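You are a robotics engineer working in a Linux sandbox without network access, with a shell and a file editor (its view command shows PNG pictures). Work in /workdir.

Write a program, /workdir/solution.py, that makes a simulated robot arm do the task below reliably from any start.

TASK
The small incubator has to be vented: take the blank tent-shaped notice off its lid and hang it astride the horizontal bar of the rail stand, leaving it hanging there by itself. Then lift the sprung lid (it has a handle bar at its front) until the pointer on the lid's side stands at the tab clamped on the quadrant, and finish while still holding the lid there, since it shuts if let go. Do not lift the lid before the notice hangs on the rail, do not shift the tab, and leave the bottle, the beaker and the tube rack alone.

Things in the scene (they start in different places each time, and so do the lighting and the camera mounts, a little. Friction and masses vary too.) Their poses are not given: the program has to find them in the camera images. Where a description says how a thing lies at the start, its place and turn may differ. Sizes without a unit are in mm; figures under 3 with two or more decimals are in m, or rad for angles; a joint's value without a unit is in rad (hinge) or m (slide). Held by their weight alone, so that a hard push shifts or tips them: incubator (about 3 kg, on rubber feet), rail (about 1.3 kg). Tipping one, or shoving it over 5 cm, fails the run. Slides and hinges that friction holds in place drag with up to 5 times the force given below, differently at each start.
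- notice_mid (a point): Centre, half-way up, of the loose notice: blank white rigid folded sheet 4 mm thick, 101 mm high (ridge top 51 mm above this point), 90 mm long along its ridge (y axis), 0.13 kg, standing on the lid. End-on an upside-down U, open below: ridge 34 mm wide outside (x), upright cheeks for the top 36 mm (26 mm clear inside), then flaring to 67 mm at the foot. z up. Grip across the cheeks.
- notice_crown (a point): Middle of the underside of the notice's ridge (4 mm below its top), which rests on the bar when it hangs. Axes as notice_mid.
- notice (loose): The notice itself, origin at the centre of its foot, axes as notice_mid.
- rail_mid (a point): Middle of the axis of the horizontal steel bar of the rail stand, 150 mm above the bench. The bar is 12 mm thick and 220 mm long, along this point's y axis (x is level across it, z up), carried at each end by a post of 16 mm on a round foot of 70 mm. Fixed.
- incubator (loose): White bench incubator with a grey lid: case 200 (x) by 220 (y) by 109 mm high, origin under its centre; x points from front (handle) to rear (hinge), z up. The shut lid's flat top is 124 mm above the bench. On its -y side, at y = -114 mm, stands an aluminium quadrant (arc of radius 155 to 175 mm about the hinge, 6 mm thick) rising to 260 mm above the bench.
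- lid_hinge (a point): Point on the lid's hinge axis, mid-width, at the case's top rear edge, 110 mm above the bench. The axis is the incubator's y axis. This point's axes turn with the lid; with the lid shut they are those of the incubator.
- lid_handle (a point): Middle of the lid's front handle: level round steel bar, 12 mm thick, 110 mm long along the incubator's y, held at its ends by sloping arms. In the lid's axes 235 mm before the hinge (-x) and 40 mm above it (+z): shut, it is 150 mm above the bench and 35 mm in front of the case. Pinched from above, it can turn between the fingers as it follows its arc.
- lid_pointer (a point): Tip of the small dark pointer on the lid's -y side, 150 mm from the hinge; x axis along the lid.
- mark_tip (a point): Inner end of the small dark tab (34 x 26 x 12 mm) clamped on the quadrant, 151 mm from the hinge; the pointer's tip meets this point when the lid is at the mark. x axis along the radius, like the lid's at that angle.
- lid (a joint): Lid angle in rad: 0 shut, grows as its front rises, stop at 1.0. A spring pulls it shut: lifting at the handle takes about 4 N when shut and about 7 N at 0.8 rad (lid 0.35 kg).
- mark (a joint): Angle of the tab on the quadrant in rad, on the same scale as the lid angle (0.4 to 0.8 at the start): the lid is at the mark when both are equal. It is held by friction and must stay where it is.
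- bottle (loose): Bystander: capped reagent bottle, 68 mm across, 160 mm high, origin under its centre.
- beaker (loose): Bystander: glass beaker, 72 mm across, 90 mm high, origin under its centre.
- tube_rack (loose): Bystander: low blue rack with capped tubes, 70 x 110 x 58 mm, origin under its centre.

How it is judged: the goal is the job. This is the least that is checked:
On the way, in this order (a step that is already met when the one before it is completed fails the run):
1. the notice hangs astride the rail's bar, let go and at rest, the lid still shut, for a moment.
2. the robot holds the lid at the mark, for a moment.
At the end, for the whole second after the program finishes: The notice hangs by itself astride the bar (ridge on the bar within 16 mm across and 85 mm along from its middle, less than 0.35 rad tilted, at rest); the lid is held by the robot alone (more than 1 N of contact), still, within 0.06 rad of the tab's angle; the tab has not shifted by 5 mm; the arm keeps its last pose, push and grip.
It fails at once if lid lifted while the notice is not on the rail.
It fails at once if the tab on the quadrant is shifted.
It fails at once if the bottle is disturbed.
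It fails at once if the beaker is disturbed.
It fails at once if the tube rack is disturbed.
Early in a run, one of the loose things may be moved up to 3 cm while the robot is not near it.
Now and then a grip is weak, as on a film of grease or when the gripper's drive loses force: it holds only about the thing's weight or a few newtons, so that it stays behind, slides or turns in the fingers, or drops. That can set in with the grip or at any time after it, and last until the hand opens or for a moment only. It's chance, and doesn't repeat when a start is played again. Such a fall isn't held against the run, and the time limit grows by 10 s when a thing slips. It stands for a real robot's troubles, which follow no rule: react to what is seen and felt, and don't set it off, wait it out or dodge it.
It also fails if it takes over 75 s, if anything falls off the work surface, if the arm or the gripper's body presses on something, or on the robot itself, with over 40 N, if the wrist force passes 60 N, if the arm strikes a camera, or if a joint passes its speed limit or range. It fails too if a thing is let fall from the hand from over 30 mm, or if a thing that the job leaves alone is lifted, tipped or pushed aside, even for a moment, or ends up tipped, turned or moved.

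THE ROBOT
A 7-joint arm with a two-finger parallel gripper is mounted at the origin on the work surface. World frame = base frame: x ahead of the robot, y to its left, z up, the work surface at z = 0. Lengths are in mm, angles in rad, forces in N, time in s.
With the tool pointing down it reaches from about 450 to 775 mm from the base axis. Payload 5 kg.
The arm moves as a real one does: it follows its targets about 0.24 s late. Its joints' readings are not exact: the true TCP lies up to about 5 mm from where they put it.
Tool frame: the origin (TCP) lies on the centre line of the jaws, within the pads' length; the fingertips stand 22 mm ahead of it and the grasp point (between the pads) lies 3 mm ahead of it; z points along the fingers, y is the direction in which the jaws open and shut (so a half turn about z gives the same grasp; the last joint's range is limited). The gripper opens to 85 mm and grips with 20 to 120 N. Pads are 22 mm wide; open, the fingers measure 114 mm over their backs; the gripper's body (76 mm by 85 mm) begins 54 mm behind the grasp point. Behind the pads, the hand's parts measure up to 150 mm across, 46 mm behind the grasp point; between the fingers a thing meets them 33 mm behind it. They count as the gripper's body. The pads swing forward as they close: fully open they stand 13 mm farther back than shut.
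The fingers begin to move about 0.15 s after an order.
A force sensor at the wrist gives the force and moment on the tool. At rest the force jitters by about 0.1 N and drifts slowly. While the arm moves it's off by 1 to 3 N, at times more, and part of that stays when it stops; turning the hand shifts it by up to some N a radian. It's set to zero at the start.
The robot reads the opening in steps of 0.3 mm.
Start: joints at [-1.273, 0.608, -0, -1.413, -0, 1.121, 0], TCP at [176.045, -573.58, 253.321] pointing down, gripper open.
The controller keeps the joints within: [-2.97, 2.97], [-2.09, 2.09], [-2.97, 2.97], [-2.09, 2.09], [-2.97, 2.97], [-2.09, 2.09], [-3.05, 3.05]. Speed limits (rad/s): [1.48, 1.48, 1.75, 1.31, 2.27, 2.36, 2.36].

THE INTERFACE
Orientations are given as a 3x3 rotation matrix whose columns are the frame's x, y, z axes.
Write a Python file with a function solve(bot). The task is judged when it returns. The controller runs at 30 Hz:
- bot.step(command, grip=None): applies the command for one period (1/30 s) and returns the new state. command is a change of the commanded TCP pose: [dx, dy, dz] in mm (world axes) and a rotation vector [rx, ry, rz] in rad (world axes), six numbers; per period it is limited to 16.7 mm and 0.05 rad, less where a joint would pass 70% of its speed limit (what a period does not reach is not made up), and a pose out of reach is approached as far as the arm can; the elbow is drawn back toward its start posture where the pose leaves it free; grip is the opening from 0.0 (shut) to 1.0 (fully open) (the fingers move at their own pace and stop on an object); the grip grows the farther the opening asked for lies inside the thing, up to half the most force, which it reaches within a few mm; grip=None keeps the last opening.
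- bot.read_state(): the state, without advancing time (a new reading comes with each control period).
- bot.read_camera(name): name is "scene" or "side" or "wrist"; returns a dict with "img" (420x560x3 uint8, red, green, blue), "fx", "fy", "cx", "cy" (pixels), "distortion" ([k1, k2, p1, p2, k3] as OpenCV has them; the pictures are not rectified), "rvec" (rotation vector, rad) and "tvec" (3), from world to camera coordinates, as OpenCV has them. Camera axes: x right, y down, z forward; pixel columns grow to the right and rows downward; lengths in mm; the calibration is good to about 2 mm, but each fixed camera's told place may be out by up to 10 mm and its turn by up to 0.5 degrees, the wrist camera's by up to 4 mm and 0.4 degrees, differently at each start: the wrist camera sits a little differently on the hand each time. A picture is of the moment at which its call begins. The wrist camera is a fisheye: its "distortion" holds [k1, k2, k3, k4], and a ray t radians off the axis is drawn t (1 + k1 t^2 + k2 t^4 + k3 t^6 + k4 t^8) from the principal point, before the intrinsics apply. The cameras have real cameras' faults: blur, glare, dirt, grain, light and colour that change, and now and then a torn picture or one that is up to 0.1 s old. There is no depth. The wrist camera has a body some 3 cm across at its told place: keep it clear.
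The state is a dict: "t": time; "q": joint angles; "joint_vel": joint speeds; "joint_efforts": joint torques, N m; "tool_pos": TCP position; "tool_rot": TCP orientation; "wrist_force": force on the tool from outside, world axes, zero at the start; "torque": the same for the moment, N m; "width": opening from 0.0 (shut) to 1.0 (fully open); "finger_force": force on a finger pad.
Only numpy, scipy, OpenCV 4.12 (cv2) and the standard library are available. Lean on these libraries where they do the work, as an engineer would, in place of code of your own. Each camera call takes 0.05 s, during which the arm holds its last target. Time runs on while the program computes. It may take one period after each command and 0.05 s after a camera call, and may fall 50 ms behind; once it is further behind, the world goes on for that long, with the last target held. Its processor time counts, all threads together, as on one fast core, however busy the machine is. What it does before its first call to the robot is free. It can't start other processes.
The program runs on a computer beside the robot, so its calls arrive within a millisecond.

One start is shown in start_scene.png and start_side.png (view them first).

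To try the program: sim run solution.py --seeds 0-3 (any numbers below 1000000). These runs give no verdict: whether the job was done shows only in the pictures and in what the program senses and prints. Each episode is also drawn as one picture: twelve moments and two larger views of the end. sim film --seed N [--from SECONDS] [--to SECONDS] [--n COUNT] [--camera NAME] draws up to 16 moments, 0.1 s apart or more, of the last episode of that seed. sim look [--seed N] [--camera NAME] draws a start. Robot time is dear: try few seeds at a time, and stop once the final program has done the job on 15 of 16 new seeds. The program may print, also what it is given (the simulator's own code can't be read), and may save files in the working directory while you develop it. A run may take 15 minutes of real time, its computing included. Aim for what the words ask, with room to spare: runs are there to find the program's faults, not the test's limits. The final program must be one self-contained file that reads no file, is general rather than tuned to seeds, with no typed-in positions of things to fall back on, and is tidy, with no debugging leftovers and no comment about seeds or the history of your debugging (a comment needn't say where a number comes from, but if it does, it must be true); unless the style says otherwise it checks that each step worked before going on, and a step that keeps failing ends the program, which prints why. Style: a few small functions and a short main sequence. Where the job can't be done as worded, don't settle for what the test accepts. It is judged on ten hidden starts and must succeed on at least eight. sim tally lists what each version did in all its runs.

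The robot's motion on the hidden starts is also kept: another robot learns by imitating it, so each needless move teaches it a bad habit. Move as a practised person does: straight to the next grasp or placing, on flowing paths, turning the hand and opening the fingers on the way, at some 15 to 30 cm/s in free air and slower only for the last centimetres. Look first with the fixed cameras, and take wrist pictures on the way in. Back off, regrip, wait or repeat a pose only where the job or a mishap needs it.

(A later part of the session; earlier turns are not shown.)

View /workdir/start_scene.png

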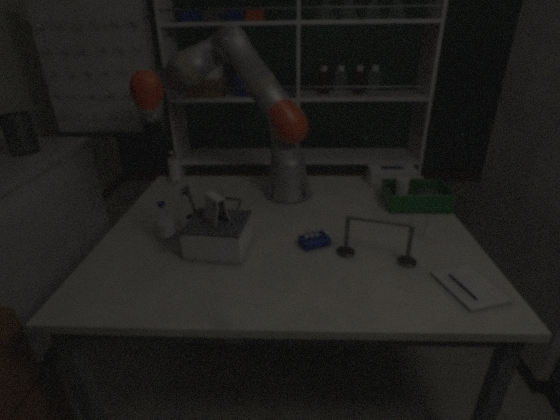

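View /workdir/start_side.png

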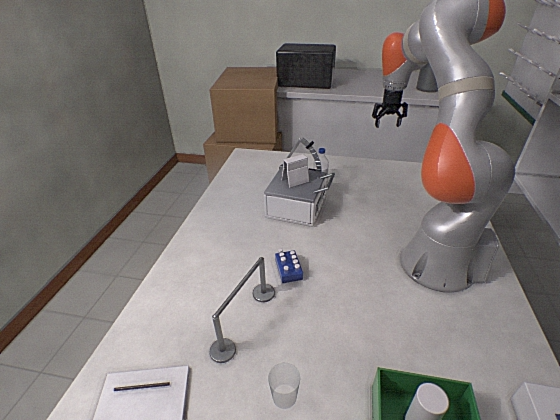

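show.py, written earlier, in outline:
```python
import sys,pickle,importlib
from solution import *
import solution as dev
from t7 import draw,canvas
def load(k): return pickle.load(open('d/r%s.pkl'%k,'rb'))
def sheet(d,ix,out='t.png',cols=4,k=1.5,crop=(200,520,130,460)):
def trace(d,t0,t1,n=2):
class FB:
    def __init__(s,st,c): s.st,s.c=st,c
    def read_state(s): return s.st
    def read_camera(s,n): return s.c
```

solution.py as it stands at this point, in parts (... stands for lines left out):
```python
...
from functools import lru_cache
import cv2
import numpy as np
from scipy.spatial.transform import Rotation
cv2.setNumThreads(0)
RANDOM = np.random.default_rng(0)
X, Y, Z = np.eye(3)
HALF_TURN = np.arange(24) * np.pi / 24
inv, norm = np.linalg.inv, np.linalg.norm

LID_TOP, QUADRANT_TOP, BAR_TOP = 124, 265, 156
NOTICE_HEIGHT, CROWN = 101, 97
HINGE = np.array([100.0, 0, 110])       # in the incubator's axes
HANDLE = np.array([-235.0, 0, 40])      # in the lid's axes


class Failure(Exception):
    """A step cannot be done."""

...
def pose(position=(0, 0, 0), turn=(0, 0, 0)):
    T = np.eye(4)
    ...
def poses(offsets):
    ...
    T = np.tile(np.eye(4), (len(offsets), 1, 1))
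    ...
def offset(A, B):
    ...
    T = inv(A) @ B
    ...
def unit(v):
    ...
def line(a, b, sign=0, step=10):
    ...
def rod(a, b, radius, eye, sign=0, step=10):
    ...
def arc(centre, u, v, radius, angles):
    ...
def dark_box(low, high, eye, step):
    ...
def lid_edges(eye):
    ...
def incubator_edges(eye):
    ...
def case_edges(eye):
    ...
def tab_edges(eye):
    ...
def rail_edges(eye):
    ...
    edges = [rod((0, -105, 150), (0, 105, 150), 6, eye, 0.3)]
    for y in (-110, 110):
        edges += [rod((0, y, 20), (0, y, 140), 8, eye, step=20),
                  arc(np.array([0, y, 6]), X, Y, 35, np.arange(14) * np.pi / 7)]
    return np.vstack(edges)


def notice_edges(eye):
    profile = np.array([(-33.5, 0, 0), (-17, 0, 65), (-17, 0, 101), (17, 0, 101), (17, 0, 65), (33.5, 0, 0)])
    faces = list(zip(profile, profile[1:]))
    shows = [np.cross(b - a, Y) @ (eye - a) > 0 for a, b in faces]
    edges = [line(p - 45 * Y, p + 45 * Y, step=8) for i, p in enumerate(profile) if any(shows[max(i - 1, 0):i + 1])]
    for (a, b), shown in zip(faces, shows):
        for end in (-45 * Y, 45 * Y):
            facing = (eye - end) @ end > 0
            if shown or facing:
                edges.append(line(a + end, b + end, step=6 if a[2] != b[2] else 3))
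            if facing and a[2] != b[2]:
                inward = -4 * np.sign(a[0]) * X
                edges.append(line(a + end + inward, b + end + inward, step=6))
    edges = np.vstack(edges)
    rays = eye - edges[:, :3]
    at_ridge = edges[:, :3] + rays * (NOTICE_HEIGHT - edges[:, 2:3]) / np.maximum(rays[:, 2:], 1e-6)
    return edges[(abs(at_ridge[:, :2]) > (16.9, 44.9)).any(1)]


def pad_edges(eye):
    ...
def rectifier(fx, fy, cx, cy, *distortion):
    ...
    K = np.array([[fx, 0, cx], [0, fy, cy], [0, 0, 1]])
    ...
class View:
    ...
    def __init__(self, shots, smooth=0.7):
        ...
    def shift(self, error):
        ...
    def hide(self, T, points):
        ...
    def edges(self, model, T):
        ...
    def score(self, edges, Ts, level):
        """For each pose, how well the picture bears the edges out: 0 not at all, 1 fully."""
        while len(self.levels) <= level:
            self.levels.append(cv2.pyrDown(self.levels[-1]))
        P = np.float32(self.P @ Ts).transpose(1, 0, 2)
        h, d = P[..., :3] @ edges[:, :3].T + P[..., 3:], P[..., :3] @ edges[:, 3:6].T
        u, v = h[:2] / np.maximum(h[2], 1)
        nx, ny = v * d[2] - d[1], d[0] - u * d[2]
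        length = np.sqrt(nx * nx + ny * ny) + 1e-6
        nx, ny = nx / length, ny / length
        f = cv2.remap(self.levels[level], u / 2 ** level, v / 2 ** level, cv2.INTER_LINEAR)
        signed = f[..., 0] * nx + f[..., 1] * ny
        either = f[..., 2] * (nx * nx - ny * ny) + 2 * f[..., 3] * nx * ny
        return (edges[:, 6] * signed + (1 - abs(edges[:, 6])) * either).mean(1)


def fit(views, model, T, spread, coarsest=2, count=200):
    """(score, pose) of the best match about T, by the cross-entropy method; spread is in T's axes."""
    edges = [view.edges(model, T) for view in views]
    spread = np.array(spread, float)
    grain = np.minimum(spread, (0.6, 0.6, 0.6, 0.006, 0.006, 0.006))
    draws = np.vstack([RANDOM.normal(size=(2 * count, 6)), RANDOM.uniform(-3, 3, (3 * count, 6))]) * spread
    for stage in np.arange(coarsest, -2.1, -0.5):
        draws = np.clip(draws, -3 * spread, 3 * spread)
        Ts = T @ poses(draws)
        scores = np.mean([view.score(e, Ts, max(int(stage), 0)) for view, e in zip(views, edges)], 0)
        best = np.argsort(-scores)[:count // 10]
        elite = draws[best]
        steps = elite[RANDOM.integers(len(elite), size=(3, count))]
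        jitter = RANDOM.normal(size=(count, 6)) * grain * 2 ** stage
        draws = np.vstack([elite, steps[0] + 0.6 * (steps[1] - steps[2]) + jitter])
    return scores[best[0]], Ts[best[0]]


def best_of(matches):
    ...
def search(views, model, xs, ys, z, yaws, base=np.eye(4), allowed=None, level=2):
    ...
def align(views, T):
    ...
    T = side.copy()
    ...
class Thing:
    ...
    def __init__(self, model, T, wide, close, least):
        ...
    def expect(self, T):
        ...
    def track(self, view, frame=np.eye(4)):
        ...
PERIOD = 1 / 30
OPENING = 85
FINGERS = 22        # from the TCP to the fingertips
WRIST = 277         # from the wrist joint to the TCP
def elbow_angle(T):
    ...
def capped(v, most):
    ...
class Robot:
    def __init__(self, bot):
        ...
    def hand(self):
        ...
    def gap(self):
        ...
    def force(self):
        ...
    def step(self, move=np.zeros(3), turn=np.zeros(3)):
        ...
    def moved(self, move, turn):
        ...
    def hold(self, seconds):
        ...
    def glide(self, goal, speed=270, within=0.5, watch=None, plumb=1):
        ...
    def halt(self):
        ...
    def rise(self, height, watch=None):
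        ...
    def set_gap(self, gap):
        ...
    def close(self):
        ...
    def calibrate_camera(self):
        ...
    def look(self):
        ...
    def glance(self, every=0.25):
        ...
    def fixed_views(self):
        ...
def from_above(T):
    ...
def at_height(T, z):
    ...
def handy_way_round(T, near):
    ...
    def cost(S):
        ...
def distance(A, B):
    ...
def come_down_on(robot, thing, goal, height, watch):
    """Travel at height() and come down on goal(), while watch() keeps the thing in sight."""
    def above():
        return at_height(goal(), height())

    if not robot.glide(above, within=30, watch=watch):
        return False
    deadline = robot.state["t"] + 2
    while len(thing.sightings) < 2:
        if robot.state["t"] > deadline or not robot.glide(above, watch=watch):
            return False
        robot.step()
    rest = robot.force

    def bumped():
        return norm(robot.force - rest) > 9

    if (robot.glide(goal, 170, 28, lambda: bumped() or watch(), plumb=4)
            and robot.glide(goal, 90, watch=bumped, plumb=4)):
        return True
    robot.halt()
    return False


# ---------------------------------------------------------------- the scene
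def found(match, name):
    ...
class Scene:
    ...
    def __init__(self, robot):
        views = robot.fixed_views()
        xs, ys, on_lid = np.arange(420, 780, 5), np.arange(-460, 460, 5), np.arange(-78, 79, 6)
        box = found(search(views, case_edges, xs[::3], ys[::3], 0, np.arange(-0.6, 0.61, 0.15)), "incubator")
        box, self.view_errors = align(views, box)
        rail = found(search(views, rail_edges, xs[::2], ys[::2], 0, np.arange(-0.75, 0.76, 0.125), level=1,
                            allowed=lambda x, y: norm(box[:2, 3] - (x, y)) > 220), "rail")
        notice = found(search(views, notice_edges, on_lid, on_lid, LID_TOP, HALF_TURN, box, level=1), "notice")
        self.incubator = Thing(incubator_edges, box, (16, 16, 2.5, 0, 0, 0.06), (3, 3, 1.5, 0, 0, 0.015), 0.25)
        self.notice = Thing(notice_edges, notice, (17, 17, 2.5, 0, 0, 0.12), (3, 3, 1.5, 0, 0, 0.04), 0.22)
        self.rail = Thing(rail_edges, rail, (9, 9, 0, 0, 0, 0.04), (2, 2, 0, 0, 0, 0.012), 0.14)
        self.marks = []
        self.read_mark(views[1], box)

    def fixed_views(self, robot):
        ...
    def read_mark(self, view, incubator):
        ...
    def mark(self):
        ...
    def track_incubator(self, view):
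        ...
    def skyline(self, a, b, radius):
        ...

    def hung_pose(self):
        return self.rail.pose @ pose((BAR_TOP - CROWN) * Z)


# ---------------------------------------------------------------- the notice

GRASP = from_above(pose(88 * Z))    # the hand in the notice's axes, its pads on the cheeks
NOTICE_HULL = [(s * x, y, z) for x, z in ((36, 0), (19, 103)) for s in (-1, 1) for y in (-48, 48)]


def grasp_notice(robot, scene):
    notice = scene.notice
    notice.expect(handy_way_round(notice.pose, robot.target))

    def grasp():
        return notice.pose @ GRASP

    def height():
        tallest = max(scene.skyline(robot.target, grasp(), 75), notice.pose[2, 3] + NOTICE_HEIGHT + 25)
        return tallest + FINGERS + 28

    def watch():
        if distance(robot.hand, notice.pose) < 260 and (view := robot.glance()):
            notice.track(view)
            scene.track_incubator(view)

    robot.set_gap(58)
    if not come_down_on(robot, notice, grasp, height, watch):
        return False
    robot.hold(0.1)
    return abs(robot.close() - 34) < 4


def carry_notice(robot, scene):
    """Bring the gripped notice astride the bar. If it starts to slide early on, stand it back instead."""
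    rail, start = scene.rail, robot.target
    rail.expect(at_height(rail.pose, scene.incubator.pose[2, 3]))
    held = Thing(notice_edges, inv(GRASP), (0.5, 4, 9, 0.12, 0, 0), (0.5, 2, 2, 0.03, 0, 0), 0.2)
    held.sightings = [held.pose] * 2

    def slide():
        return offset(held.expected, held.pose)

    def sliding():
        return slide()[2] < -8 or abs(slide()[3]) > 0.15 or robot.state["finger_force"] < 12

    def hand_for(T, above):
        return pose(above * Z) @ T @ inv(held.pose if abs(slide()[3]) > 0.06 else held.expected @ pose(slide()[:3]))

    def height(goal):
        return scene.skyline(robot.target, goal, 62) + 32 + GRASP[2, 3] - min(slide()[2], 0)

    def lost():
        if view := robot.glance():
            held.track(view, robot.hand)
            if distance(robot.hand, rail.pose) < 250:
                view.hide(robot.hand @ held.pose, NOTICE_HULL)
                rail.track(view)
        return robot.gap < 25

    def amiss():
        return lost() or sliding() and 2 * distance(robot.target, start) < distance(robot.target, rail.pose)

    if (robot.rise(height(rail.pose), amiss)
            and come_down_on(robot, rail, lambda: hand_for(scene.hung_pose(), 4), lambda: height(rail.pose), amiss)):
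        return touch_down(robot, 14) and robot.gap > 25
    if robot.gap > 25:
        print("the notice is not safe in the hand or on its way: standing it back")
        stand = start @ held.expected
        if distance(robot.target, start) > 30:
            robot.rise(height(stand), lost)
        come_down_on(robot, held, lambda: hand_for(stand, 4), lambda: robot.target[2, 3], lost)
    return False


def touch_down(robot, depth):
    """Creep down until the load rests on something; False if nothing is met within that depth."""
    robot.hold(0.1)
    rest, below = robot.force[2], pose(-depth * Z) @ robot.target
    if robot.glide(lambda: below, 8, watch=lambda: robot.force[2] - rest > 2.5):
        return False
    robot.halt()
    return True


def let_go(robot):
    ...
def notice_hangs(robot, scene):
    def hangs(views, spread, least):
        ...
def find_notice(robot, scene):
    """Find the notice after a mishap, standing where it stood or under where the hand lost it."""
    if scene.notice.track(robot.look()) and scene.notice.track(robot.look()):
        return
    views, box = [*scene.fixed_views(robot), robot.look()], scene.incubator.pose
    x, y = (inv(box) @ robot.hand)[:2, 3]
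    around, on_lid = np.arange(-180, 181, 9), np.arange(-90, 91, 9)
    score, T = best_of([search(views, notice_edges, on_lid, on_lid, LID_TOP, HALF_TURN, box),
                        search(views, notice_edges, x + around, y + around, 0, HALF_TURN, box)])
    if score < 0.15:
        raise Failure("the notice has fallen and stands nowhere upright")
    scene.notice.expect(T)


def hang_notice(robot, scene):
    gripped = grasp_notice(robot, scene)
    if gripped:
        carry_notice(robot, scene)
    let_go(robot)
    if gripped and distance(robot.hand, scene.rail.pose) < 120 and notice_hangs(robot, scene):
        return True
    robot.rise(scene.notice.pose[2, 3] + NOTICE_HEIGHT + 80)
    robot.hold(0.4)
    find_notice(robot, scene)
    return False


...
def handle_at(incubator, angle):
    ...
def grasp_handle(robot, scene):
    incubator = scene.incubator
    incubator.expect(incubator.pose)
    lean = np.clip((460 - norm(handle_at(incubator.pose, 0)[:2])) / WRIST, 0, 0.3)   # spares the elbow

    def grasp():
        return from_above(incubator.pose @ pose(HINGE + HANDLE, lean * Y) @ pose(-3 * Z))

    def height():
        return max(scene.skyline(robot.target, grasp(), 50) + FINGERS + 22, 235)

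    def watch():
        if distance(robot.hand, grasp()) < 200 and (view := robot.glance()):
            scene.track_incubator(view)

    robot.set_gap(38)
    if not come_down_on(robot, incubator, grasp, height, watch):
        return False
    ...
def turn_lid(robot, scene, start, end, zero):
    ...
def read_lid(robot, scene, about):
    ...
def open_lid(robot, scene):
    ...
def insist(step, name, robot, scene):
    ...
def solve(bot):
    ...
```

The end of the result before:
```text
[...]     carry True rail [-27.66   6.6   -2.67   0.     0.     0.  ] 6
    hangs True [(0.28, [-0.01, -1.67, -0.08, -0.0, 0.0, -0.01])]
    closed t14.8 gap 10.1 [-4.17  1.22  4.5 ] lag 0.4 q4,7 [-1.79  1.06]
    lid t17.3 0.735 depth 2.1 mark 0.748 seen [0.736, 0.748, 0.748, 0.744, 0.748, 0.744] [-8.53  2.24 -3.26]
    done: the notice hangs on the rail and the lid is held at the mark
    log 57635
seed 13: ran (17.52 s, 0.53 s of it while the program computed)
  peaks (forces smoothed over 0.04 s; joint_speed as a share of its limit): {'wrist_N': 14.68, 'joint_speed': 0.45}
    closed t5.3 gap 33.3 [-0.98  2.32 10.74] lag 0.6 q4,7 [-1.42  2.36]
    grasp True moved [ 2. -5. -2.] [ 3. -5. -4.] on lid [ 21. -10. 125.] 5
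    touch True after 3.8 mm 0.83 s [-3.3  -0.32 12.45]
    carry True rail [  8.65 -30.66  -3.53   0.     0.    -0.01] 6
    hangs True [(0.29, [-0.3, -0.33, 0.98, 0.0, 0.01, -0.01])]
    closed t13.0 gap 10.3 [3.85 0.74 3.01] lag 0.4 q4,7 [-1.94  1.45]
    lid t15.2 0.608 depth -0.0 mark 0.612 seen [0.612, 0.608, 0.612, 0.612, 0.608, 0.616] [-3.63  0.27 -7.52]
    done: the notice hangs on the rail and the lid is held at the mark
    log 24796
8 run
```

```bash
cd /workdir; cat >> show.py <<'E'
def fits(d,name,t0=0,t1=99,rel=False):
    np.set_printoptions(precision=2,suppress=True,linewidth=170)
    B={}
    for f in d['fits']:
        if f[1]==name and f[2]>B.get(f[0],(0,0,-1))[2]: B[f[0]]=f
    for i,f in B.items():
        s=d['pics'][i][1];H=pose(s['tool_pos']);H[:3,:3]=s['tool_rot']
        if t0<=s['t']<=t1: print(i,f"t{s['t']:.2f} {f[2]:.2f}",offset(H@inv(GRASP),f[3]) if rel else (f[3][:3,3],round(float(np.arctan2(f[3][1,0],f[3][0,0])),3)),'hand',s['tool_pos'].round(),round(s['finger_force']))
E
python3 -c "
from show import *
d=load(17917);fits(d,'notice_edges',0,6.5);fits(d,'notice_edges',6.5,12,1);trace(d,6.6,9,4);sheet(d,[10,11,12,13,14,15,16,17],'t.png')
d=load(48254);fits(d,'notice_edges',0,7);fits(d,'notice_edges',7,9,1);sheet(d,[7,8,9,10,11,12,13,14],'t2.png')
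d=load(23621);fits(d,'incubator_edges');fits(d,'notice_edges',0,7.5)
cv2.imwrite('t.png',np.vstack([cv2.imread('t.png'),cv2.imread('t2.png')]))"
```

View /workdir/t.png

```text
5 t0.00 0.45 (array([622.07, 301.77, 124.  ]), 1.57) hand [ 176. -574.  253.] 0
6 t4.48 0.42 (array([620.7 , 295.6 , 116.81]), 1.627) hand [672.  50. 315.] 0
7 t4.73 0.38 (array([618.58, 301.86, 116.57]), 1.637) hand [669. 110. 315.] 0
8 t4.98 0.37 (array([619.69, 295.09, 112.22]), 1.623) hand [661. 164. 315.] 0
9 t5.23 0.43 (array([620.81, 291.86, 113.2 ]), 1.619) hand [649. 216. 315.] 0
10 t5.48 0.50 (array([624. , 290.5, 124.1]), 1.578) hand [634. 261. 311.] 0
11 t5.73 0.50 (array([622.58, 290.69, 117.7 ]), 1.591) hand [625. 284. 290.] 0
12 t6.75 0.35 [0.45 1.73 0.25 0.02 0.   0.  ] hand [623. 291. 207.] 61
13 t7.00 0.36 [0.41 1.68 0.23 0.02 0.   0.  ] hand [622. 291. 209.] 60
14 t7.25 0.29 [ 0.56  2.04 -0.75  0.02  0.    0.  ] hand [623. 291. 232.] 60
15 t7.50 0.22 [ 0.37  0.17  0.64 -0.01 -0.    0.  ] hand [623. 291. 273.] 60
16 t7.75 0.22 [-0.04 -0.25  3.37 -0.   -0.    0.  ] hand [623. 291. 317.] 60
17 t8.00 0.24 [-0.01  1.98  3.27  0.02 -0.   -0.  ] hand [623. 290. 359.] 60
18 t8.25 0.25 [-0.06  2.18  3.03  0.03 -0.    0.  ] hand [628. 274. 388.] 60
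19 t8.50 0.37 [  1.08 -10.21 -27.     0.11  -0.    -0.  ] hand [638. 233. 397.] 60
20 t8.75 0.26 [ -0.95   5.48 -27.     0.17   0.     0.  ] hand [648. 182. 397.] 60
21 t9.00 0.25 [ 0.35  0.89  1.5  -0.   -0.    0.  ] hand [653. 130. 396.] 60
22 t9.25 0.30 [-0.06  0.5   0.71 -0.01 -0.    0.  ] hand [655. 102. 395.] 60
23 t9.50 0.30 [-0.11  0.36  1.75 -0.   -0.    0.  ] hand [654. 111. 395.] 60
24 t9.75 0.28 [ 0.48 -2.01  5.07  0.16 -0.   -0.  ] hand [652. 153. 394.] 60
25 t10.00 0.44 [-0.5  -4.3   0.03  0.15  0.    0.  ] hand [645. 205. 394.] 60
26 t10.25 0.25 [-0.24  0.74  4.1   0.01  0.   -0.  ] hand [633. 250. 394.] 60
27 t10.50 0.25 [ 0.02  1.16  3.38  0.01 -0.    0.  ] hand [620. 276. 385.] 60
28 t10.75 0.21 [0.06 0.78 3.01 0.   0.   0.  ] hand [615. 285. 357.] 60
29 t11.00 0.18 [ 0.06 -1.03  2.04 -0.02 -0.    0.  ] hand [619. 289. 325.] 60
30 t11.25 0.20 [ 0.34  0.15  1.43 -0.01  0.    0.  ] hand [622. 290. 291.] 60
6.68 [622.6 290.7 206.9] [0. 0. 0.] [ 0.  -2.1  8.1] 33.3 62
6.87 [622.7 290.7 206.8] [ 0.   0.  66.7] [-2.  -2.5 11.3] 33.3 61
7.00 [622.5 290.7 208.6] [  0.   0. 200.] [ 0.3 -0.7 -3.2] 33.3 60
7.18 [622.6 290.7 223.5] [  0.   0. 220.] [ 0.5 -1.3 -4. ] 33.3 60
7.37 [622.9 290.8 251.5] [  0.   0. 220.] [-0.1 -1.2 -1.2] 33.3 60
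7.50 [622.9 290.8 273. ] [  0.   0. 220.] [ 0.1 -0.2 -1.1] 33.3 60
7.68 [623.  290.9 304.9] [  0.   0. 220.] [ 1.6 -1.9 -1.7] 33.3 60
7.87 [623.2 290.9 337.8] [  8.9 -28.8 182.4] [ 0.6 -1.6 -0.2] 33.3 60
8.00 [623.4 289.9 359. ] [  40.1 -132.8  105.6] [-0.6 -1.8 -1.6] 33.3 60
8.18 [626.1 280.5 382.6] [  62.5 -232.    19.5] [-1.3  1.1  0.6] 33.3 60
8.37 [632.9 255.9 394.3] [  54.2 -264.4   -6.7] [-0.9 -0.5 -0.7] 33.3 60
8.50 [638.5 232.8 396.9] [  39.8 -267.    -6.7] [ 1.5 -1.  -1.4] 33.3 60
8.68 [645.7 195.5 397.4] [  25.2 -268.7   -6.8] [-1.2 -0.5 -2.3] 33.3 60
8.87 [651.1 155.6 396.6] [  12.4 -202.9   -6. ] [-1.  -1.6 -2.5] 33.3 60
9.00 [653.3 130.4 396. ] [  4.  -69.8  -4.3] [-0.7 -0.2 -1.3] 33.3 60
5 t0.00 0.35 (array([607.09, 185.11, 124.  ]), -0.22) hand [ 176. -574.  253.] 0
6 t3.94 0.01 (array([614.56, 131.25, 116.77]), -0.579) hand [625. -66. 315.] 0
7 t4.19 0.07 (array([611.93, 134.37, 117.  ]), -0.204) hand [630.  -6. 315.] 0
8 t4.44 0.10 (array([601.06, 192.33, 119.5 ]), -0.201) hand [630.  48. 315.] 0
9 t4.69 0.32 (array([601.63, 193.46, 120.28]), -0.213) hand [625. 102. 315.] 0
10 t4.94 0.44 (array([602.18, 191.99, 120.73]), -0.215) hand [616. 149. 315.] 0
11 t5.19 0.55 (array([601.91, 192.87, 123.4 ]), -0.21) hand [607. 180. 314.] 0
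12 t5.44 0.56 (array([601.73, 193.46, 121.66]), -0.213) hand [603. 191. 303.] 0
13 t5.69 0.59 (array([593.41, 156.73, 124.39]), -0.239) hand [602. 193. 294.] 0
14 t5.94 0.61 (array([593.18, 156.32, 123.23]), -0.238) hand [602. 193. 268.] 0
15 t7.06 0.41 [ -1.5    1.61 -27.     0.16   0.    -0.  ] hand [593. 157. 212.] 60
16 t7.31 0.39 [ -1.5    1.57 -27.     0.16   0.     0.  ] hand [593. 157. 214.] 59
17 t8.89 0.54 [ -1.95  10.62 -84.32   0.16   0.     0.  ] hand [599. 173. 291.] 0
18 t8.89 0.53 [ -2.09  10.61 -84.35   0.16   0.    -0.  ] hand [599. 173. 291.] 0
6 t3.98 0.01 (array([606.  , 203.28,  -1.06]), -0.236) hand [642. -60. 315.] 0
7 t4.26 0.10 (array([599.1 , 229.57,  -7.5 ]), -0.049) hand [649.   7. 315.] 0
8 t4.51 0.21 (array([598.31, 227.92,  -2.69]), -0.045) hand [649.  63. 315.] 0
9 t4.76 0.28 (array([599.31, 230.18,  -4.32]), -0.051) hand [644. 116. 315.] 0
10 t5.01 0.30 (array([600.04, 230.24,  -5.52]), -0.062) hand [636. 161. 315.] 0
11 t5.26 0.30 (array([600.43, 230.02,  -5.6 ]), -0.068) hand [630. 187. 315.] 0
12 t5.51 0.33 (array([599.69, 229.85,  -1.02]), -0.064) hand [629. 195. 309.] 0
13 t5.76 0.31 (array([599.99, 229.44,  -5.36]), -0.06) hand [628. 196. 302.] 0
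14 t6.01 0.33 (array([599.68, 229.72,  -0.85]), -0.065) hand [628. 195. 310.] 0
15 t6.26 0.32 (array([600.1 , 229.75,  -5.61]), -0.064) hand [628. 195. 305.] 0
16 t6.51 0.31 (array([599.66, 229.83,  -2.64]), -0.066) hand [628. 195. 297.] 0
17 t6.76 0.31 (array([599.54, 229.48,  -5.97]), -0.057) hand [629. 195. 272.] 0
35 t14.26 0.19 (array([599.47, 229.43,  -3.79]), -0.051) hand [570.  69. 306.] 0
36 t14.51 0.31 (array([599.92, 230.29,  -1.11]), -0.065) hand [546. 123. 308.] 0
37 t14.76 0.35 (array([599.34, 230.38,  -0.45]), -0.069) hand [519. 170. 308.] 0
38 t15.01 0.46 (array([599.18, 229.43,  -1.43]), -0.075) hand [494. 207. 290.] 0
39 t15.26 0.48 (array([598.87, 231.08,  -1.66]), -0.067) hand [477. 228. 259.] 0
40 t15.51 0.42 (array([598.61, 231.03,  -1.58]), -0.067) hand [468. 236. 226.] 0
5 t0.00 0.40 (array([627.92, 193.33, 124.  ]), 0.183) hand [ 176. -574.  253.] 0
6 t3.98 0.00 (array([676.15, 150.41, 116.5 ]), 0.543) hand [642. -60. 315.] 0
7 t4.26 0.05 (array([659.93, 155.96, 121.09]), -0.087) hand [649.   7. 315.] 0
8 t4.51 0.14 (array([629.15, 193.83, 122.87]), 0.181) hand [649.  63. 315.] 0
9 t4.76 0.31 (array([628.18, 196.72, 116.96]), 0.204) hand [644. 116. 315.] 0
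10 t5.01 0.43 (array([628.27, 195.77, 121.93]), 0.196) hand [636. 161. 315.] 0
11 t5.26 0.53 (array([628.34, 195.09, 123.91]), 0.195) hand [630. 187. 315.] 0
12 t5.51 0.53 (array([628.36, 195.14, 123.98]), 0.197) hand [629. 195. 309.] 0
13 t5.76 0.52 (array([628.34, 195.19, 124.22]), 0.194) hand [628. 196. 302.] 0
14 t6.01 0.54 (array([628.26, 195.02, 124.3 ]), 0.195) hand [628. 195. 310.] 0
15 t6.26 0.52 (array([628.49, 195.15, 124.44]), 0.198) hand [628. 195. 305.] 0
16 t6.51 0.52 (array([628.26, 195.11, 123.93]), 0.198) hand [628. 195. 297.] 0
17 t6.76 0.45 (array([628.2 , 194.86, 122.38]), 0.201) hand [629. 195. 272.] 0
```

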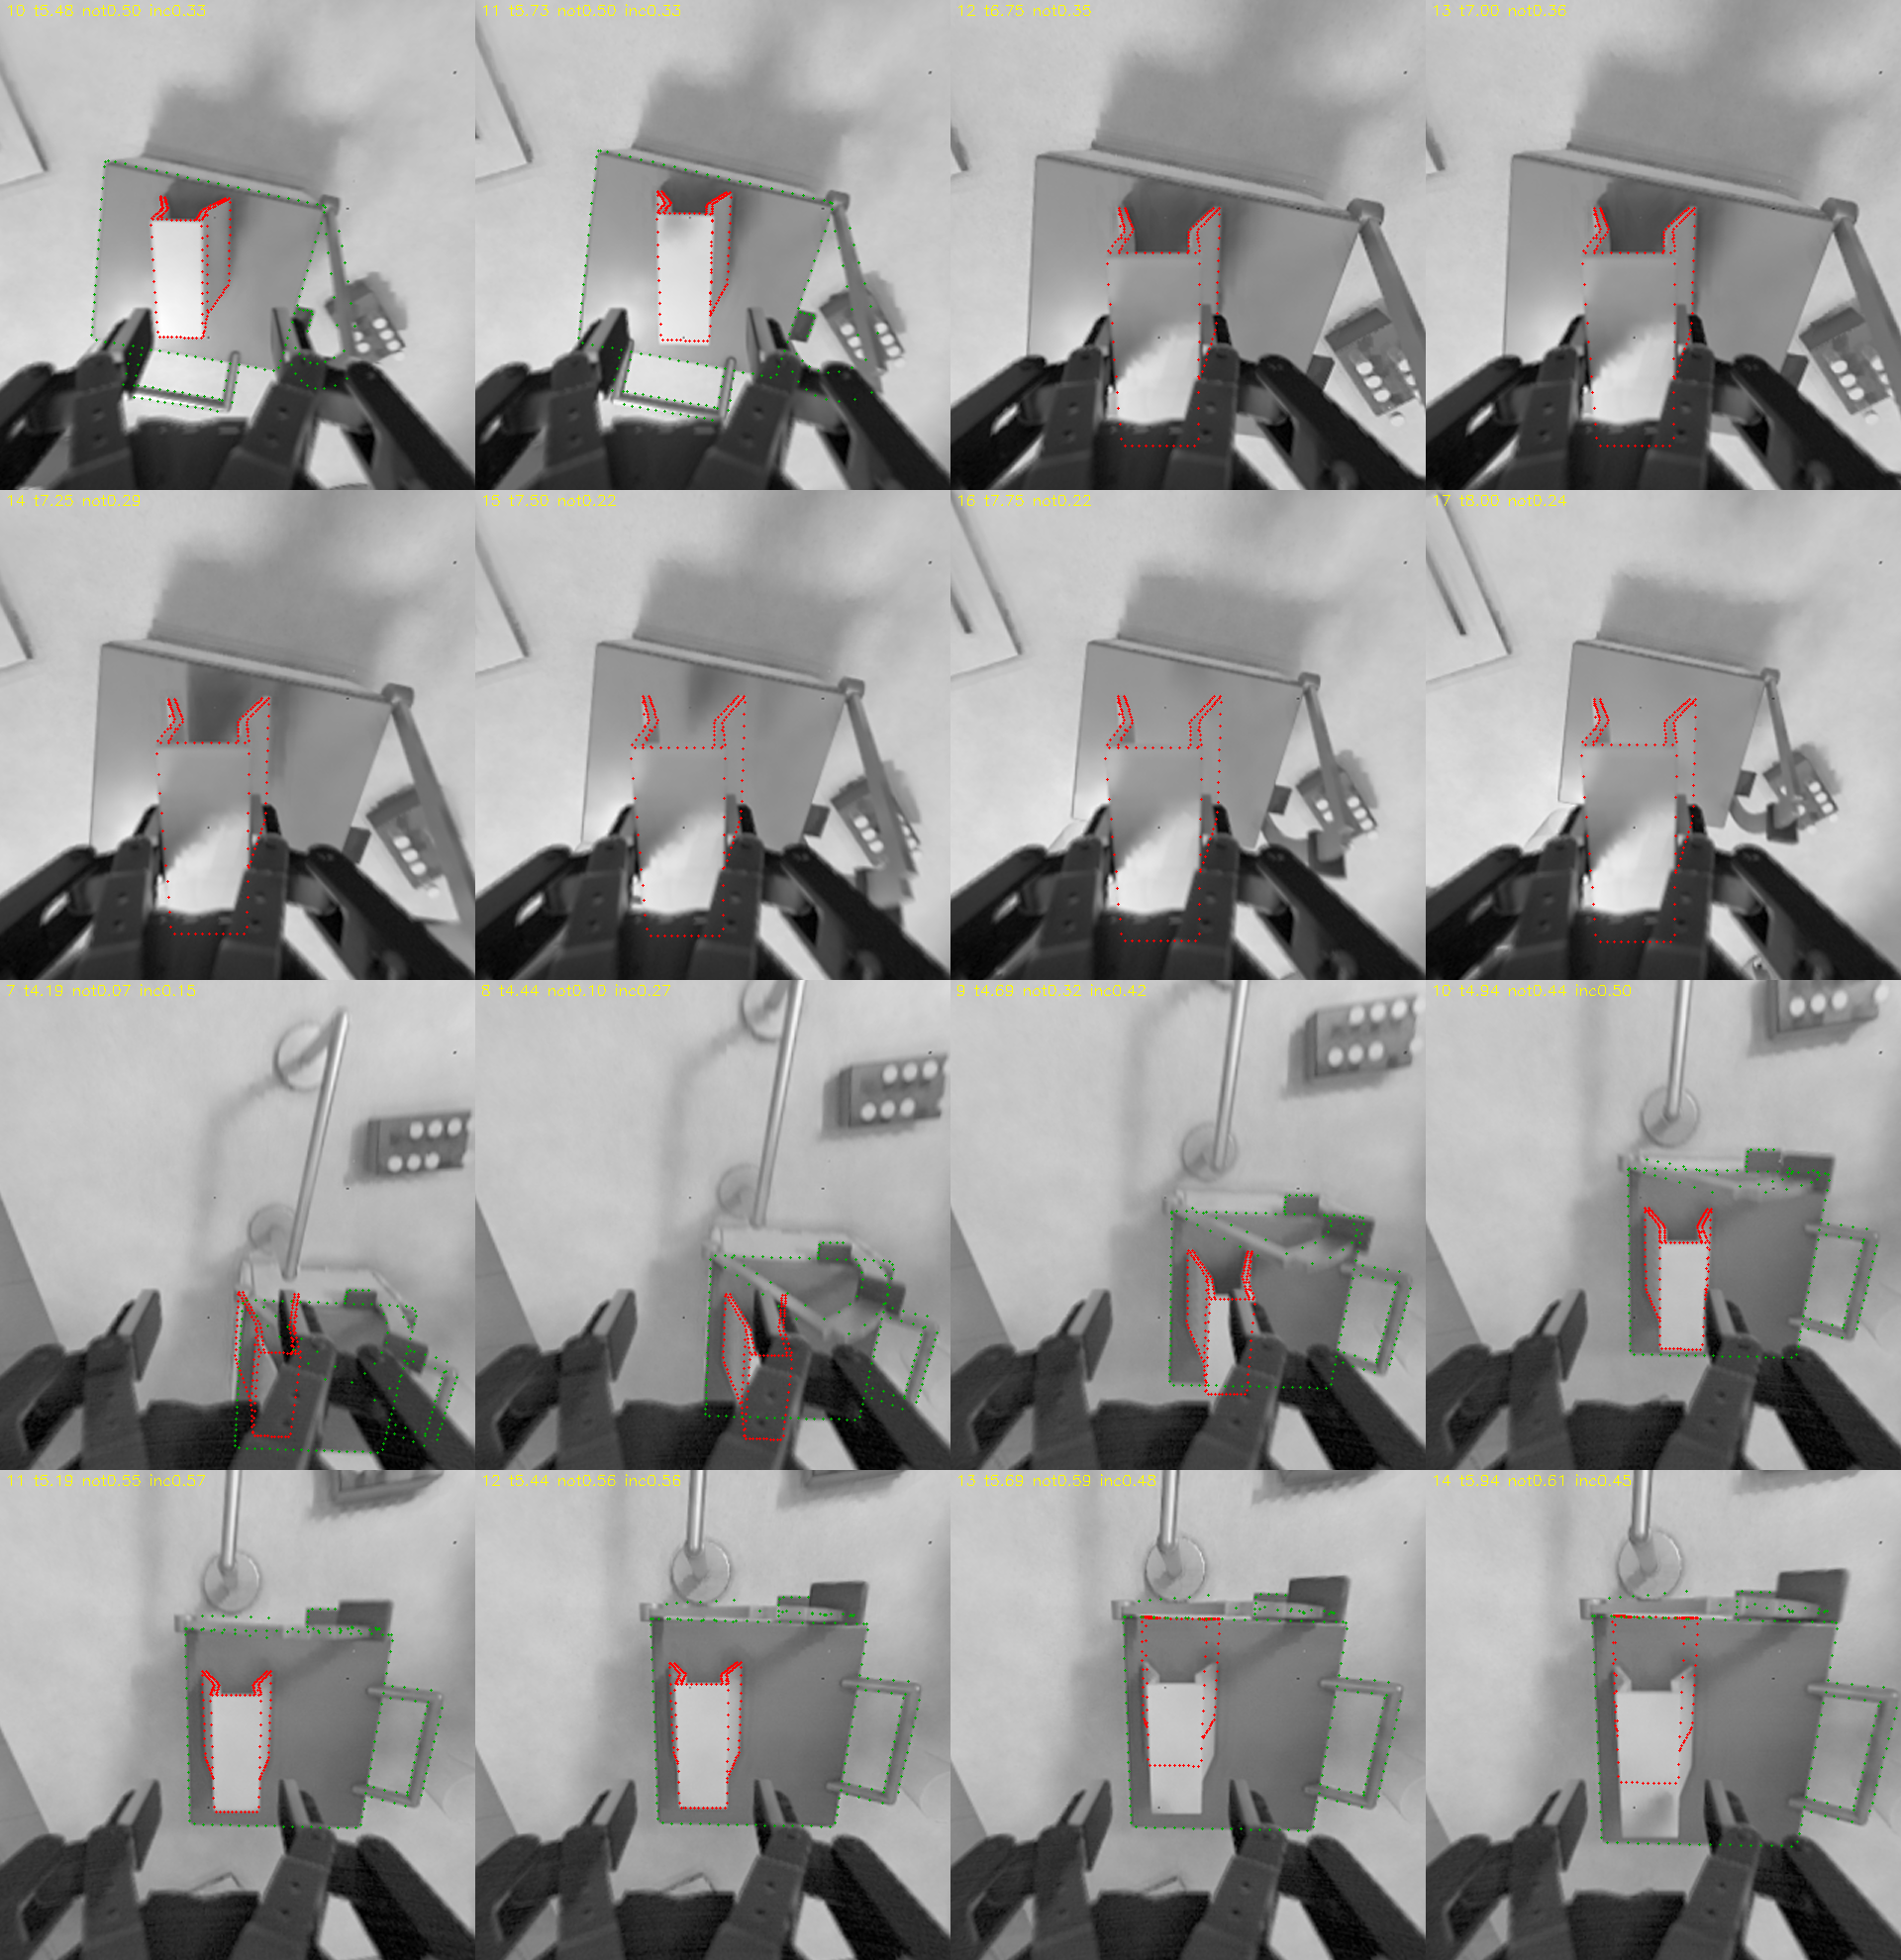

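```bash
cd /workdir; python3 -c "
from show import *
d=load(23621)
np.set_printoptions(precision=2,suppress=True,linewidth=170)
for s,c,g in d['log']:
  if 4.8<s['t']<7: print(round(s['t'],2),s['tool_pos'].round(1),(c*30).round(2),round(np.arctan2(s['tool_rot'][1,0],s['tool_rot'][0,0]),2))
"
```

```text
4.84 [641.  133.7 315. ] [-33.97 179.63   0.    -0.    -0.     0.14] -1.38
4.88 [640.  139.8 314.9] [-32.41 162.16   0.    -0.    -0.     0.12] -1.38
4.91 [639.  145.4 315. ] [-30.34 144.67   0.    -0.    -0.     0.1 ] -1.38
4.94 [638.  150.7 315. ] [-27.8  127.12   0.    -0.    -0.     0.08] -1.38
4.97 [637.1 155.9 315. ] [-24.83 109.47   0.    -0.    -0.     0.06] -1.38
5.01 [636.1 160.9 315. ] [-21.46  91.67   0.    -0.    -0.     0.05] -1.38
5.09 [633.8 172.4 315. ] [-18.12  66.72   0.    -0.    -0.    -0.14] -1.38
5.12 [632.9 176.3 315. ] [-9.92 35.8   0.   -0.   -0.   -0.05] -1.37
5.16 [632.2 179.6 315. ] [-5.01 17.89  0.   -0.   -0.   -0.02] -1.37
5.19 [631.6 182.5 315. ] [-2.52  8.94  0.   -0.   -0.   -0.01] -1.37
5.22 [630.9 185.1 315. ] [ -2.04   7.24 -33.29  -0.    -0.    -0.  ] -1.37
5.26 [630.4 187.2 315. ] [ -1.36   4.82 -66.52  -0.    -0.    -0.  ] -1.37
5.34 [629.5 191.1 314.4] [ -0.31   1.09 -99.63  -0.    -0.    -0.  ] -1.37
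5.38 [629.2 192.2 313.9] [   0.39   -1.38 -102.07   -0.     -0.     -0.  ] -1.37
5.41 [629.  193.  313.2] [  0.32  -1.13 -83.77  -0.    -0.    -0.  ] -1.37
5.44 [628.9 193.7 312.2] [  0.24  -0.85 -63.38  -0.    -0.    -0.  ] -1.37
5.47 [628.8 194.2 310.8] [  0.12  -0.43 -31.69  -0.    -0.    -0.  ] -1.37
5.51 [628.7 194.6 309.2] [  0.06  -0.21 -15.85  -0.    -0.    -0.  ] -1.37
5.59 [628.5 195.2 305.1] [ 0.22 -1.3  17.47 -0.   -0.   -0.  ] -1.38
5.62 [628.4 195.3 303.7] [ 0.36 -2.34 50.79 -0.   -0.   -0.  ] -1.38
5.66 [628.3 195.4 302.7] [ 0.49 -3.29 84.11 -0.   -0.   -0.  ] -1.38
5.69 [628.3 195.5 302. ] [  0.55  -3.78 107.02  -0.    -0.    -0.  ] -1.38
5.72 [628.3 195.6 301.8] [ 0.45 -3.13 88.82 -0.   -0.   -0.  ] -1.38
5.76 [628.3 195.5 302.1] [ 0.36 -2.48 70.22 -0.   -0.   -0.  ] -1.38
5.84 [628.3 195.5 304.9] [ 0.29 -2.18 36.88 -0.   -0.   -0.  ] -1.38
5.88 [628.4 195.4 306.3] [ 0.21 -1.75  3.55 -0.   -0.   -0.  ] -1.38
5.91 [628.3 195.4 307.6] [  0.12  -1.18 -29.78  -0.    -0.    -0.  ] -1.38
5.94 [628.4 195.3 308.7] [ -0.    -0.44 -63.1   -0.    -0.    -0.  ] -1.38
5.97 [628.4 195.3 309.6] [ -0.16   0.65 -96.42  -0.    -0.    -0.  ] -1.38
6.01 [628.5 195.2 310.2] [ -0.17   0.8  -86.39  -0.    -0.    -0.  ] -1.38
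6.09 [628.5 195.1 309.5] [ -0.14   0.63 -65.23  -0.    -0.    -0.  ] -1.38
6.12 [628.4 195.2 308.6] [ -0.07   0.32 -32.62  -0.    -0.    -0.  ] -1.38
6.16 [628.4 195.1 307.7] [ -0.03   0.16 -16.31  -0.    -0.    -0.  ] -1.38
6.19 [628.4 195.1 306.7] [-0.02  0.08 -8.15 -0.   -0.   -0.  ] -1.38
6.22 [628.4 195.1 305.7] [0. 0. 0. 0. 0. 0.] -1.38
6.26 [628.4 195.1 304.8] [ -0.     0.   -33.33  -0.    -0.    -0.  ] -1.38
6.34 [628.3 195.1 302.7] [  0.01  -0.03 -66.67  -0.    -0.    -0.  ] -1.38
6.38 [628.4 195.1 302.1] [   0.01   -0.05 -100.     -0.     -0.     -0.  ] -1.38
6.41 [628.4 195.1 301.3] [   0.02   -0.08 -133.33   -0.     -0.     -0.  ] -1.38
6.44 [628.4 195.2 300.3] [   0.02   -0.08 -166.67   -0.     -0.     -0.  ] -1.38
6.47 [628.5 195.2 298.8] [   0.01   -0.07 -170.     -0.     -0.     -0.  ] -1.38
6.51 [628.4 195.2 296.8] [   0.01   -0.05 -170.     -0.     -0.     -0.  ] -1.38
6.59 [628.6 195.2 289.4] [  -1.03   -0.24 -170.     -0.     -0.      0.01] -1.38
6.62 [628.5 195.2 286.2] [  -0.71   -0.17 -170.     -0.     -0.      0.01] -1.38
6.66 [628.5 195.2 283. ] [  -0.46   -0.11 -170.     -0.     -0.      0.01] -1.38
6.69 [628.5 195.2 279.6] [  -0.28   -0.07 -170.     -0.     -0.      0.01] -1.38
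6.72 [628.6 195.2 275.8] [  -0.15   -0.04 -170.     -0.     -0.      0.01] -1.38
6.76 [628.6 195.2 271.6] [  -0.07   -0.02 -170.     -0.     -0.      0.01] -1.38
6.84 [628.6 195.2 260.3] [  -0.05   -0.01 -136.67   -0.     -0.      0.  ] -1.37
6.88 [628.5 195.1 256. ] [  -0.     -0.01 -103.33   -0.     -0.      0.  ] -1.37
6.91 [628.5 195.2 252. ] [  0.02  -0.   -90.    -0.    -0.     0.  ] -1.37
6.94 [628.5 195.1 248.3] [  0.01  -0.   -90.    -0.    -0.     0.  ] -1.37
6.97 [628.5 195.2 244.5] [  0.  -0. -90.  -0.  -0.   0.] -1.37
```

```bash
cd /workdir; python3 - <<'E'
s=open('part1.py').read()
s=s.replace("NOTICE_HEIGHT, CROWN = 101, 97\n","FOOT, CROWN, RIDGE = 88, 9, 13           # the notice's foot is below the place of the grip, the rest above it\n")
s=s.replace('''def notice_edges(eye):
    profile = np.array([(-33.5, 0, 0), (-17, 0, 65), (-17, 0, 101), (17, 0, 101), (17, 0, 65), (33.5, 0, 0)])
''','''def notice_edges(eye):
    """The notice, from the place of the grip between its cheeks."""
    half = np.array([(33.5, 0, -FOOT), (17, 0, RIDGE - 36), (17, 0, RIDGE)])
    profile = np.vstack([half * (-1, 1, 1), half[::-1]])
''').replace("(NOTICE_HEIGHT - edges","(RIDGE - edges")
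s=s.replace('''        return (edges[:, 6] * signed + (1 - abs(edges[:, 6])) * either).mean(1)
''','''        weight = length / (length.max(1, keepdims=True))        # a foreshortened edge counts for less
        return ((edges[:, 6] * signed + (1 - abs(edges[:, 6])) * either) * weight).sum(1) / weight.sum(1)
''').replace('''        weight = length / (length.max(1, keepdims=True))        # a foreshortened edge counts for less
        return ((edges[:, 6] * signed + (1 - abs(edges[:, 6])) * either) * weight).sum(1) / weight.sum(1)
''','''        agreement = edges[:, 6] * signed + (1 - abs(edges[:, 6])) * either
        return np.average(agreement, 1, length)     # a foreshortened edge counts for less
''')
s=s.replace('''        best = np.argsort(-scores)''','''        scores -= 0.006 * ((draws / (spread + 1e-9)) ** 2).sum(1)
        best = np.argsort(-scores)''')
open('part1.py','w').write(s)

s=open('part2.py').read()
a=s.index("    def glide");b=s.index("    def halt")
s=s[:a]+'''    def steer(self, goal, speed=270, plumb=1):
        """One period towards a pose, swinging about the base. Returns how far off it was.

        Climbs come early; `plumb` above 1 lines the hand up early in a descent.
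        """
        x, y, z = self.target[:3, 3]
        radius = np.hypot(x, y)
        out = np.array([x, y, 0]) / radius
        swing = np.arctan2(goal[1, 3], goal[0, 3]) - np.arctan2(y, x)
        level, rise = (norm(goal[:2, 3]) - radius) * out + radius * swing * np.cross(Z, out), goal[2, 3] - z
        turn = Rotation.from_matrix(goal[:3, :3] @ self.target[:3, :3].T).as_rotvec()
        way, angle = norm(level + rise * Z), norm(turn)
        time_left = max(way / speed, np.sqrt(way / 1000), angle / 1.1, np.sqrt(angle / 5), 2 * PERIOD)
        heading = (capped(level, 60) if rise > 0 else plumb * level) + rise * Z
        velocity, spin = heading / (norm(heading) + 1e-9) * way / time_left, capped(1.3 * turn / time_left, 1.15)
        move = (self.velocity + capped(velocity - self.velocity, 1000 * PERIOD)) * PERIOD
        turn = (self.spin + capped(spin - self.spin, 6 * PERIOD)) * PERIOD
        bend = abs(elbow_angle(self.moved(move, turn)) - elbow_angle(self.target))
        share = min(1, 0.75 * PERIOD / (bend + 1e-9))       # keeps the elbow within its speed
        self.step(share * move, share * turn)
        return max(way - norm(move), 250 * angle)

    def glide(self, goal, speed=270, within=0.5, watch=None, plumb=1):
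        """Head for goal() and return True, still moving, when `within` it; False once watch() is true."""
        deadline = self.state["t"] + 12
        while not (watch and watch()):
            if self.steer(goal(), speed, plumb) < within:
                return True
            if self.state["t"] > deadline:
                raise Failure("a move does not come to its end")
        return False

'''+s[b:]
s=s.replace('''        if robot.state["t"] > deadline or not robot.glide(above, watch=watch):
            return False
        robot.step()
''','''        if robot.state["t"] > deadline or watch():
            return False
        robot.steer(above())
''').replace('''    robot.halt()
    return False


# ---------------------------------------------------------------- the scene''','''    robot.halt()
    return norm(offset(goal(), robot.hand)[:3]) < 6


# ---------------------------------------------------------------- the scene''')
s=s.replace("on_lid, on_lid, LID_TOP, HALF","on_lid, on_lid, LID_TOP + FOOT, HALF").replace("y + around, 0, HALF","y + around, FOOT, HALF")
s=s.replace("(9, 9, 0, 0, 0, 0.04)","(16, 18, 0, 0, 0, 0.04)")
s=s.replace("GRASP = from_above(pose(88 * Z))    # the hand in the notice's axes, its pads on the cheeks","GRASP = from_above(np.eye(4))       # the hand in the notice's axes").replace("((36, 0), (19, 103))","((36, -FOOT), (19, RIDGE + 2))")
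s=s.replace('''    def height():
        tallest = max(scene.skyline(robot.target, grasp(), 75), notice.pose[2, 3] + NOTICE_HEIGHT + 25)
        return tallest + FINGERS + 28

''','').replace('''robot.target))

    def grasp():''','''robot.target))
    height = max(scene.skyline(robot.target, notice.pose, 75), notice.pose[2, 3] + RIDGE + 25) + FINGERS + 28

    def grasp():''').replace("come_down_on(robot, notice, grasp, height, watch)","come_down_on(robot, notice, grasp, lambda: height, watch)")
s=s.replace("+ 32 + GRASP[2, 3] - min","+ 32 + FOOT - min").replace("scene.notice.pose[2, 3] + NOTICE_HEIGHT + 80","scene.notice.pose[2, 3] + 90")
s=s.replace("rail.expect(at_height(rail.pose, scene.incubator.pose[2, 3]))","floor = LID_TOP if start[2, 3] > FOOT + LID_TOP / 2 else 0\n    rail.expect(at_height(rail.pose, start[2, 3] - FOOT - floor))       # the bench as the arm reckons it")
s=s.replace('''        return pose(above * Z) @ T @ inv(held.pose if abs(slide()[3]) > 0.06 else held.expected @ pose(slide()[:3]))
''','''        shift = np.where(abs(slide()) > (0, 5, 5, 0.07, 0, 0), slide(), 0)      # less than this is noise
        return pose(above * Z) @ T @ inv(held.expected @ pose(shift[:3], shift[3:]))
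''').replace("(0.5, 4, 9, 0.12, 0, 0)","(0.5, 3, 10, 0.13, 0, 0)")
open('part2.py','w').write(s)
E
cat part1.py part2.py > solution.py
cat > bench.py <<'E'
from show import *
import glob,sys
np.set_printoptions(precision=2,suppress=True,linewidth=190)
rng=np.random.default_rng(1)
for fn in sorted(glob.glob('d/r*.pkl')):
    key=fn[3:-4];d=load(key)
    g=[i for i,p in enumerate(d['pics']) if p[1]['finger_force']>20 and p[1]['width']>.3]
    if key=='48254': g=[i for i in g if i>20]
    s=d['pics'][g[0]][1];H=pose(s['tool_pos']);H[:3,:3]=s['tool_rot'];N=H@inv(GRASP)
    # in hand
    sc=[];bad=[]
    for i in g[:22]:
        r,v=replay(d,i);E=r.hand@inv(GRASP);a=fit([v],notice_edges,E,(.5,3,10,.13,0,0),3,150);b=fit([v],notice_edges,E,(.5,2,2,.03,0,0),1,100);q,T=best_of([a,b]);o=offset(E,T);sc.append(b[0])
        if abs(o[2])>5 or abs(o[3])>.07 or abs(o[1])>5: bad.append((i,round(float(a[0]),2),round(float(b[0]),2),o[1:4].round(2).tolist()))
    # on lid, moved
    out=[]
    for i in range(max(6,g[0]-5),g[0]):
        if d['pics'][i][0]!='wrist':continue
        r,v=replay(d,i);miss=0
        for _ in range(4):
            an=rng.uniform(0,6.3);E=pose((38*np.cos(an),38*np.sin(an),0))@N@pose(turn=rng.normal()*.1*Z)
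            q,T=fit([v],notice_edges,E,(17,17,2.5,0,0,.12),3,150);miss+=norm(offset(N,T)[:2])>9
        out.append(f"{q:.2f}/{miss}")
    t=[x for x in d['log'] if x[0]['width']>.3 and x[0]['finger_force']>20 and x[0]['tool_pos'][2]<160 and x[0]['wrist_force'][2]>2]
    print(key,'held %.2f %.2f'%(min(sc),np.median(sc)),bad,'lid',*out,'dz %.1f'%(t[0][0]['tool_pos'][2]-H[2,3]) if t else '')
E
OMP_NUM_THREADS=1 python3 bench.py
```

```text
12509 held 0.19 0.29 [] lid 0.41/0 0.50/0 0.45/0 0.45/0 0.61/0 dz -65.9
17917 held 0.12 0.20 [(20, 0.14, 0.12, [0.15, 5.13, -0.0])] lid 0.32/3 0.32/0 0.35/1 0.48/0 0.36/2 dz -61.2
18051 held 0.15 0.24 [] lid 0.46/0 0.48/0 0.71/0 0.59/0 0.37/1 dz -66.1
23405 held 0.19 0.25 [(17, 0.26, 0.24, [-2.03, 5.11, 0.01]), (20, 0.29, 0.27, [-2.01, 5.49, 0.02]), (22, 0.25, 0.22, [-1.97, 5.34, 0.01])] lid 0.15/0 0.25/0 0.32/0 0.36/0 0.49/0 dz -65.6
23621 held 0.09 0.22 [] lid 0.53/0 0.51/0 0.50/0 0.51/0 0.49/0 dz -65.4
24796 held 0.26 0.29 [] lid 0.29/1 0.44/2 0.45/0 0.51/1 0.47/1 dz -65.6
28410 held 0.11 0.18 [] lid 0.31/0 0.46/0 0.42/0 0.41/0 0.40/0 dz -65.5
35521 held 0.18 0.26 [(17, 0.19, 0.18, [0.54, -6.01, 0.03]), (18, 0.21, 0.19, [1.3, -5.22, 0.02]), (19, 0.27, 0.25, [1.27, -5.66, 0.01]), (22, 0.28, 0.26, [1.19, -5.46, 0.01]), (23, 0.28, 0.26, [0.86, -5.03, 0.0]), (26, 0.26, 0.24, [1.07, -5.09, 0.01]), (29, 0.29, 0.26, [0.97, -5.11, 0.0]), (30, 0.28, 0.26, [0.88, -5.02, 0.0])] lid 0.32/0 0.44/0 0.44/0 0.51/0 0.61/0 dz -65.6
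48254 held 0.15 0.24 [] lid 0.42/0 0.59/0 0.59/0 0.46/0 0.57/0 dz -65.3
48318 held 0.23 0.28 [] lid 0.48/0 0.54/0 0.57/1 0.55/0 0.47/1 dz -65.6
48982 held 0.20 0.21 [(15, 0.22, 0.2, [-0.71, 6.44, 0.05]), (16, 0.23, 0.2, [-0.65, 6.76, 0.06]), (20, 0.26, 0.23, [-0.95, 5.34, 0.01]), (22, 0.24, 0.21, [-0.94, 5.04, 0.02])] lid 0.27/0 0.22/0 0.26/0 0.33/0 0.36/0 dz -65.7
49337 held 0.10 0.17 [] lid 0.24/0 0.49/0 0.53/0 0.51/0 0.48/0 dz -66.0
49413 held 0.23 0.30 [] lid 0.33/0 0.32/2 0.39/0 0.21/1 0.43/0 dz -65.7
57635 held 0.18 0.25 [(21, 0.22, 0.2, [0.58, -5.05, 0.02]), (23, 0.29, 0.26, [0.77, -5.31, 0.03])] lid 0.52/0 0.63/0 0.63/0 0.50/0 0.51/0 dz -65.4
```

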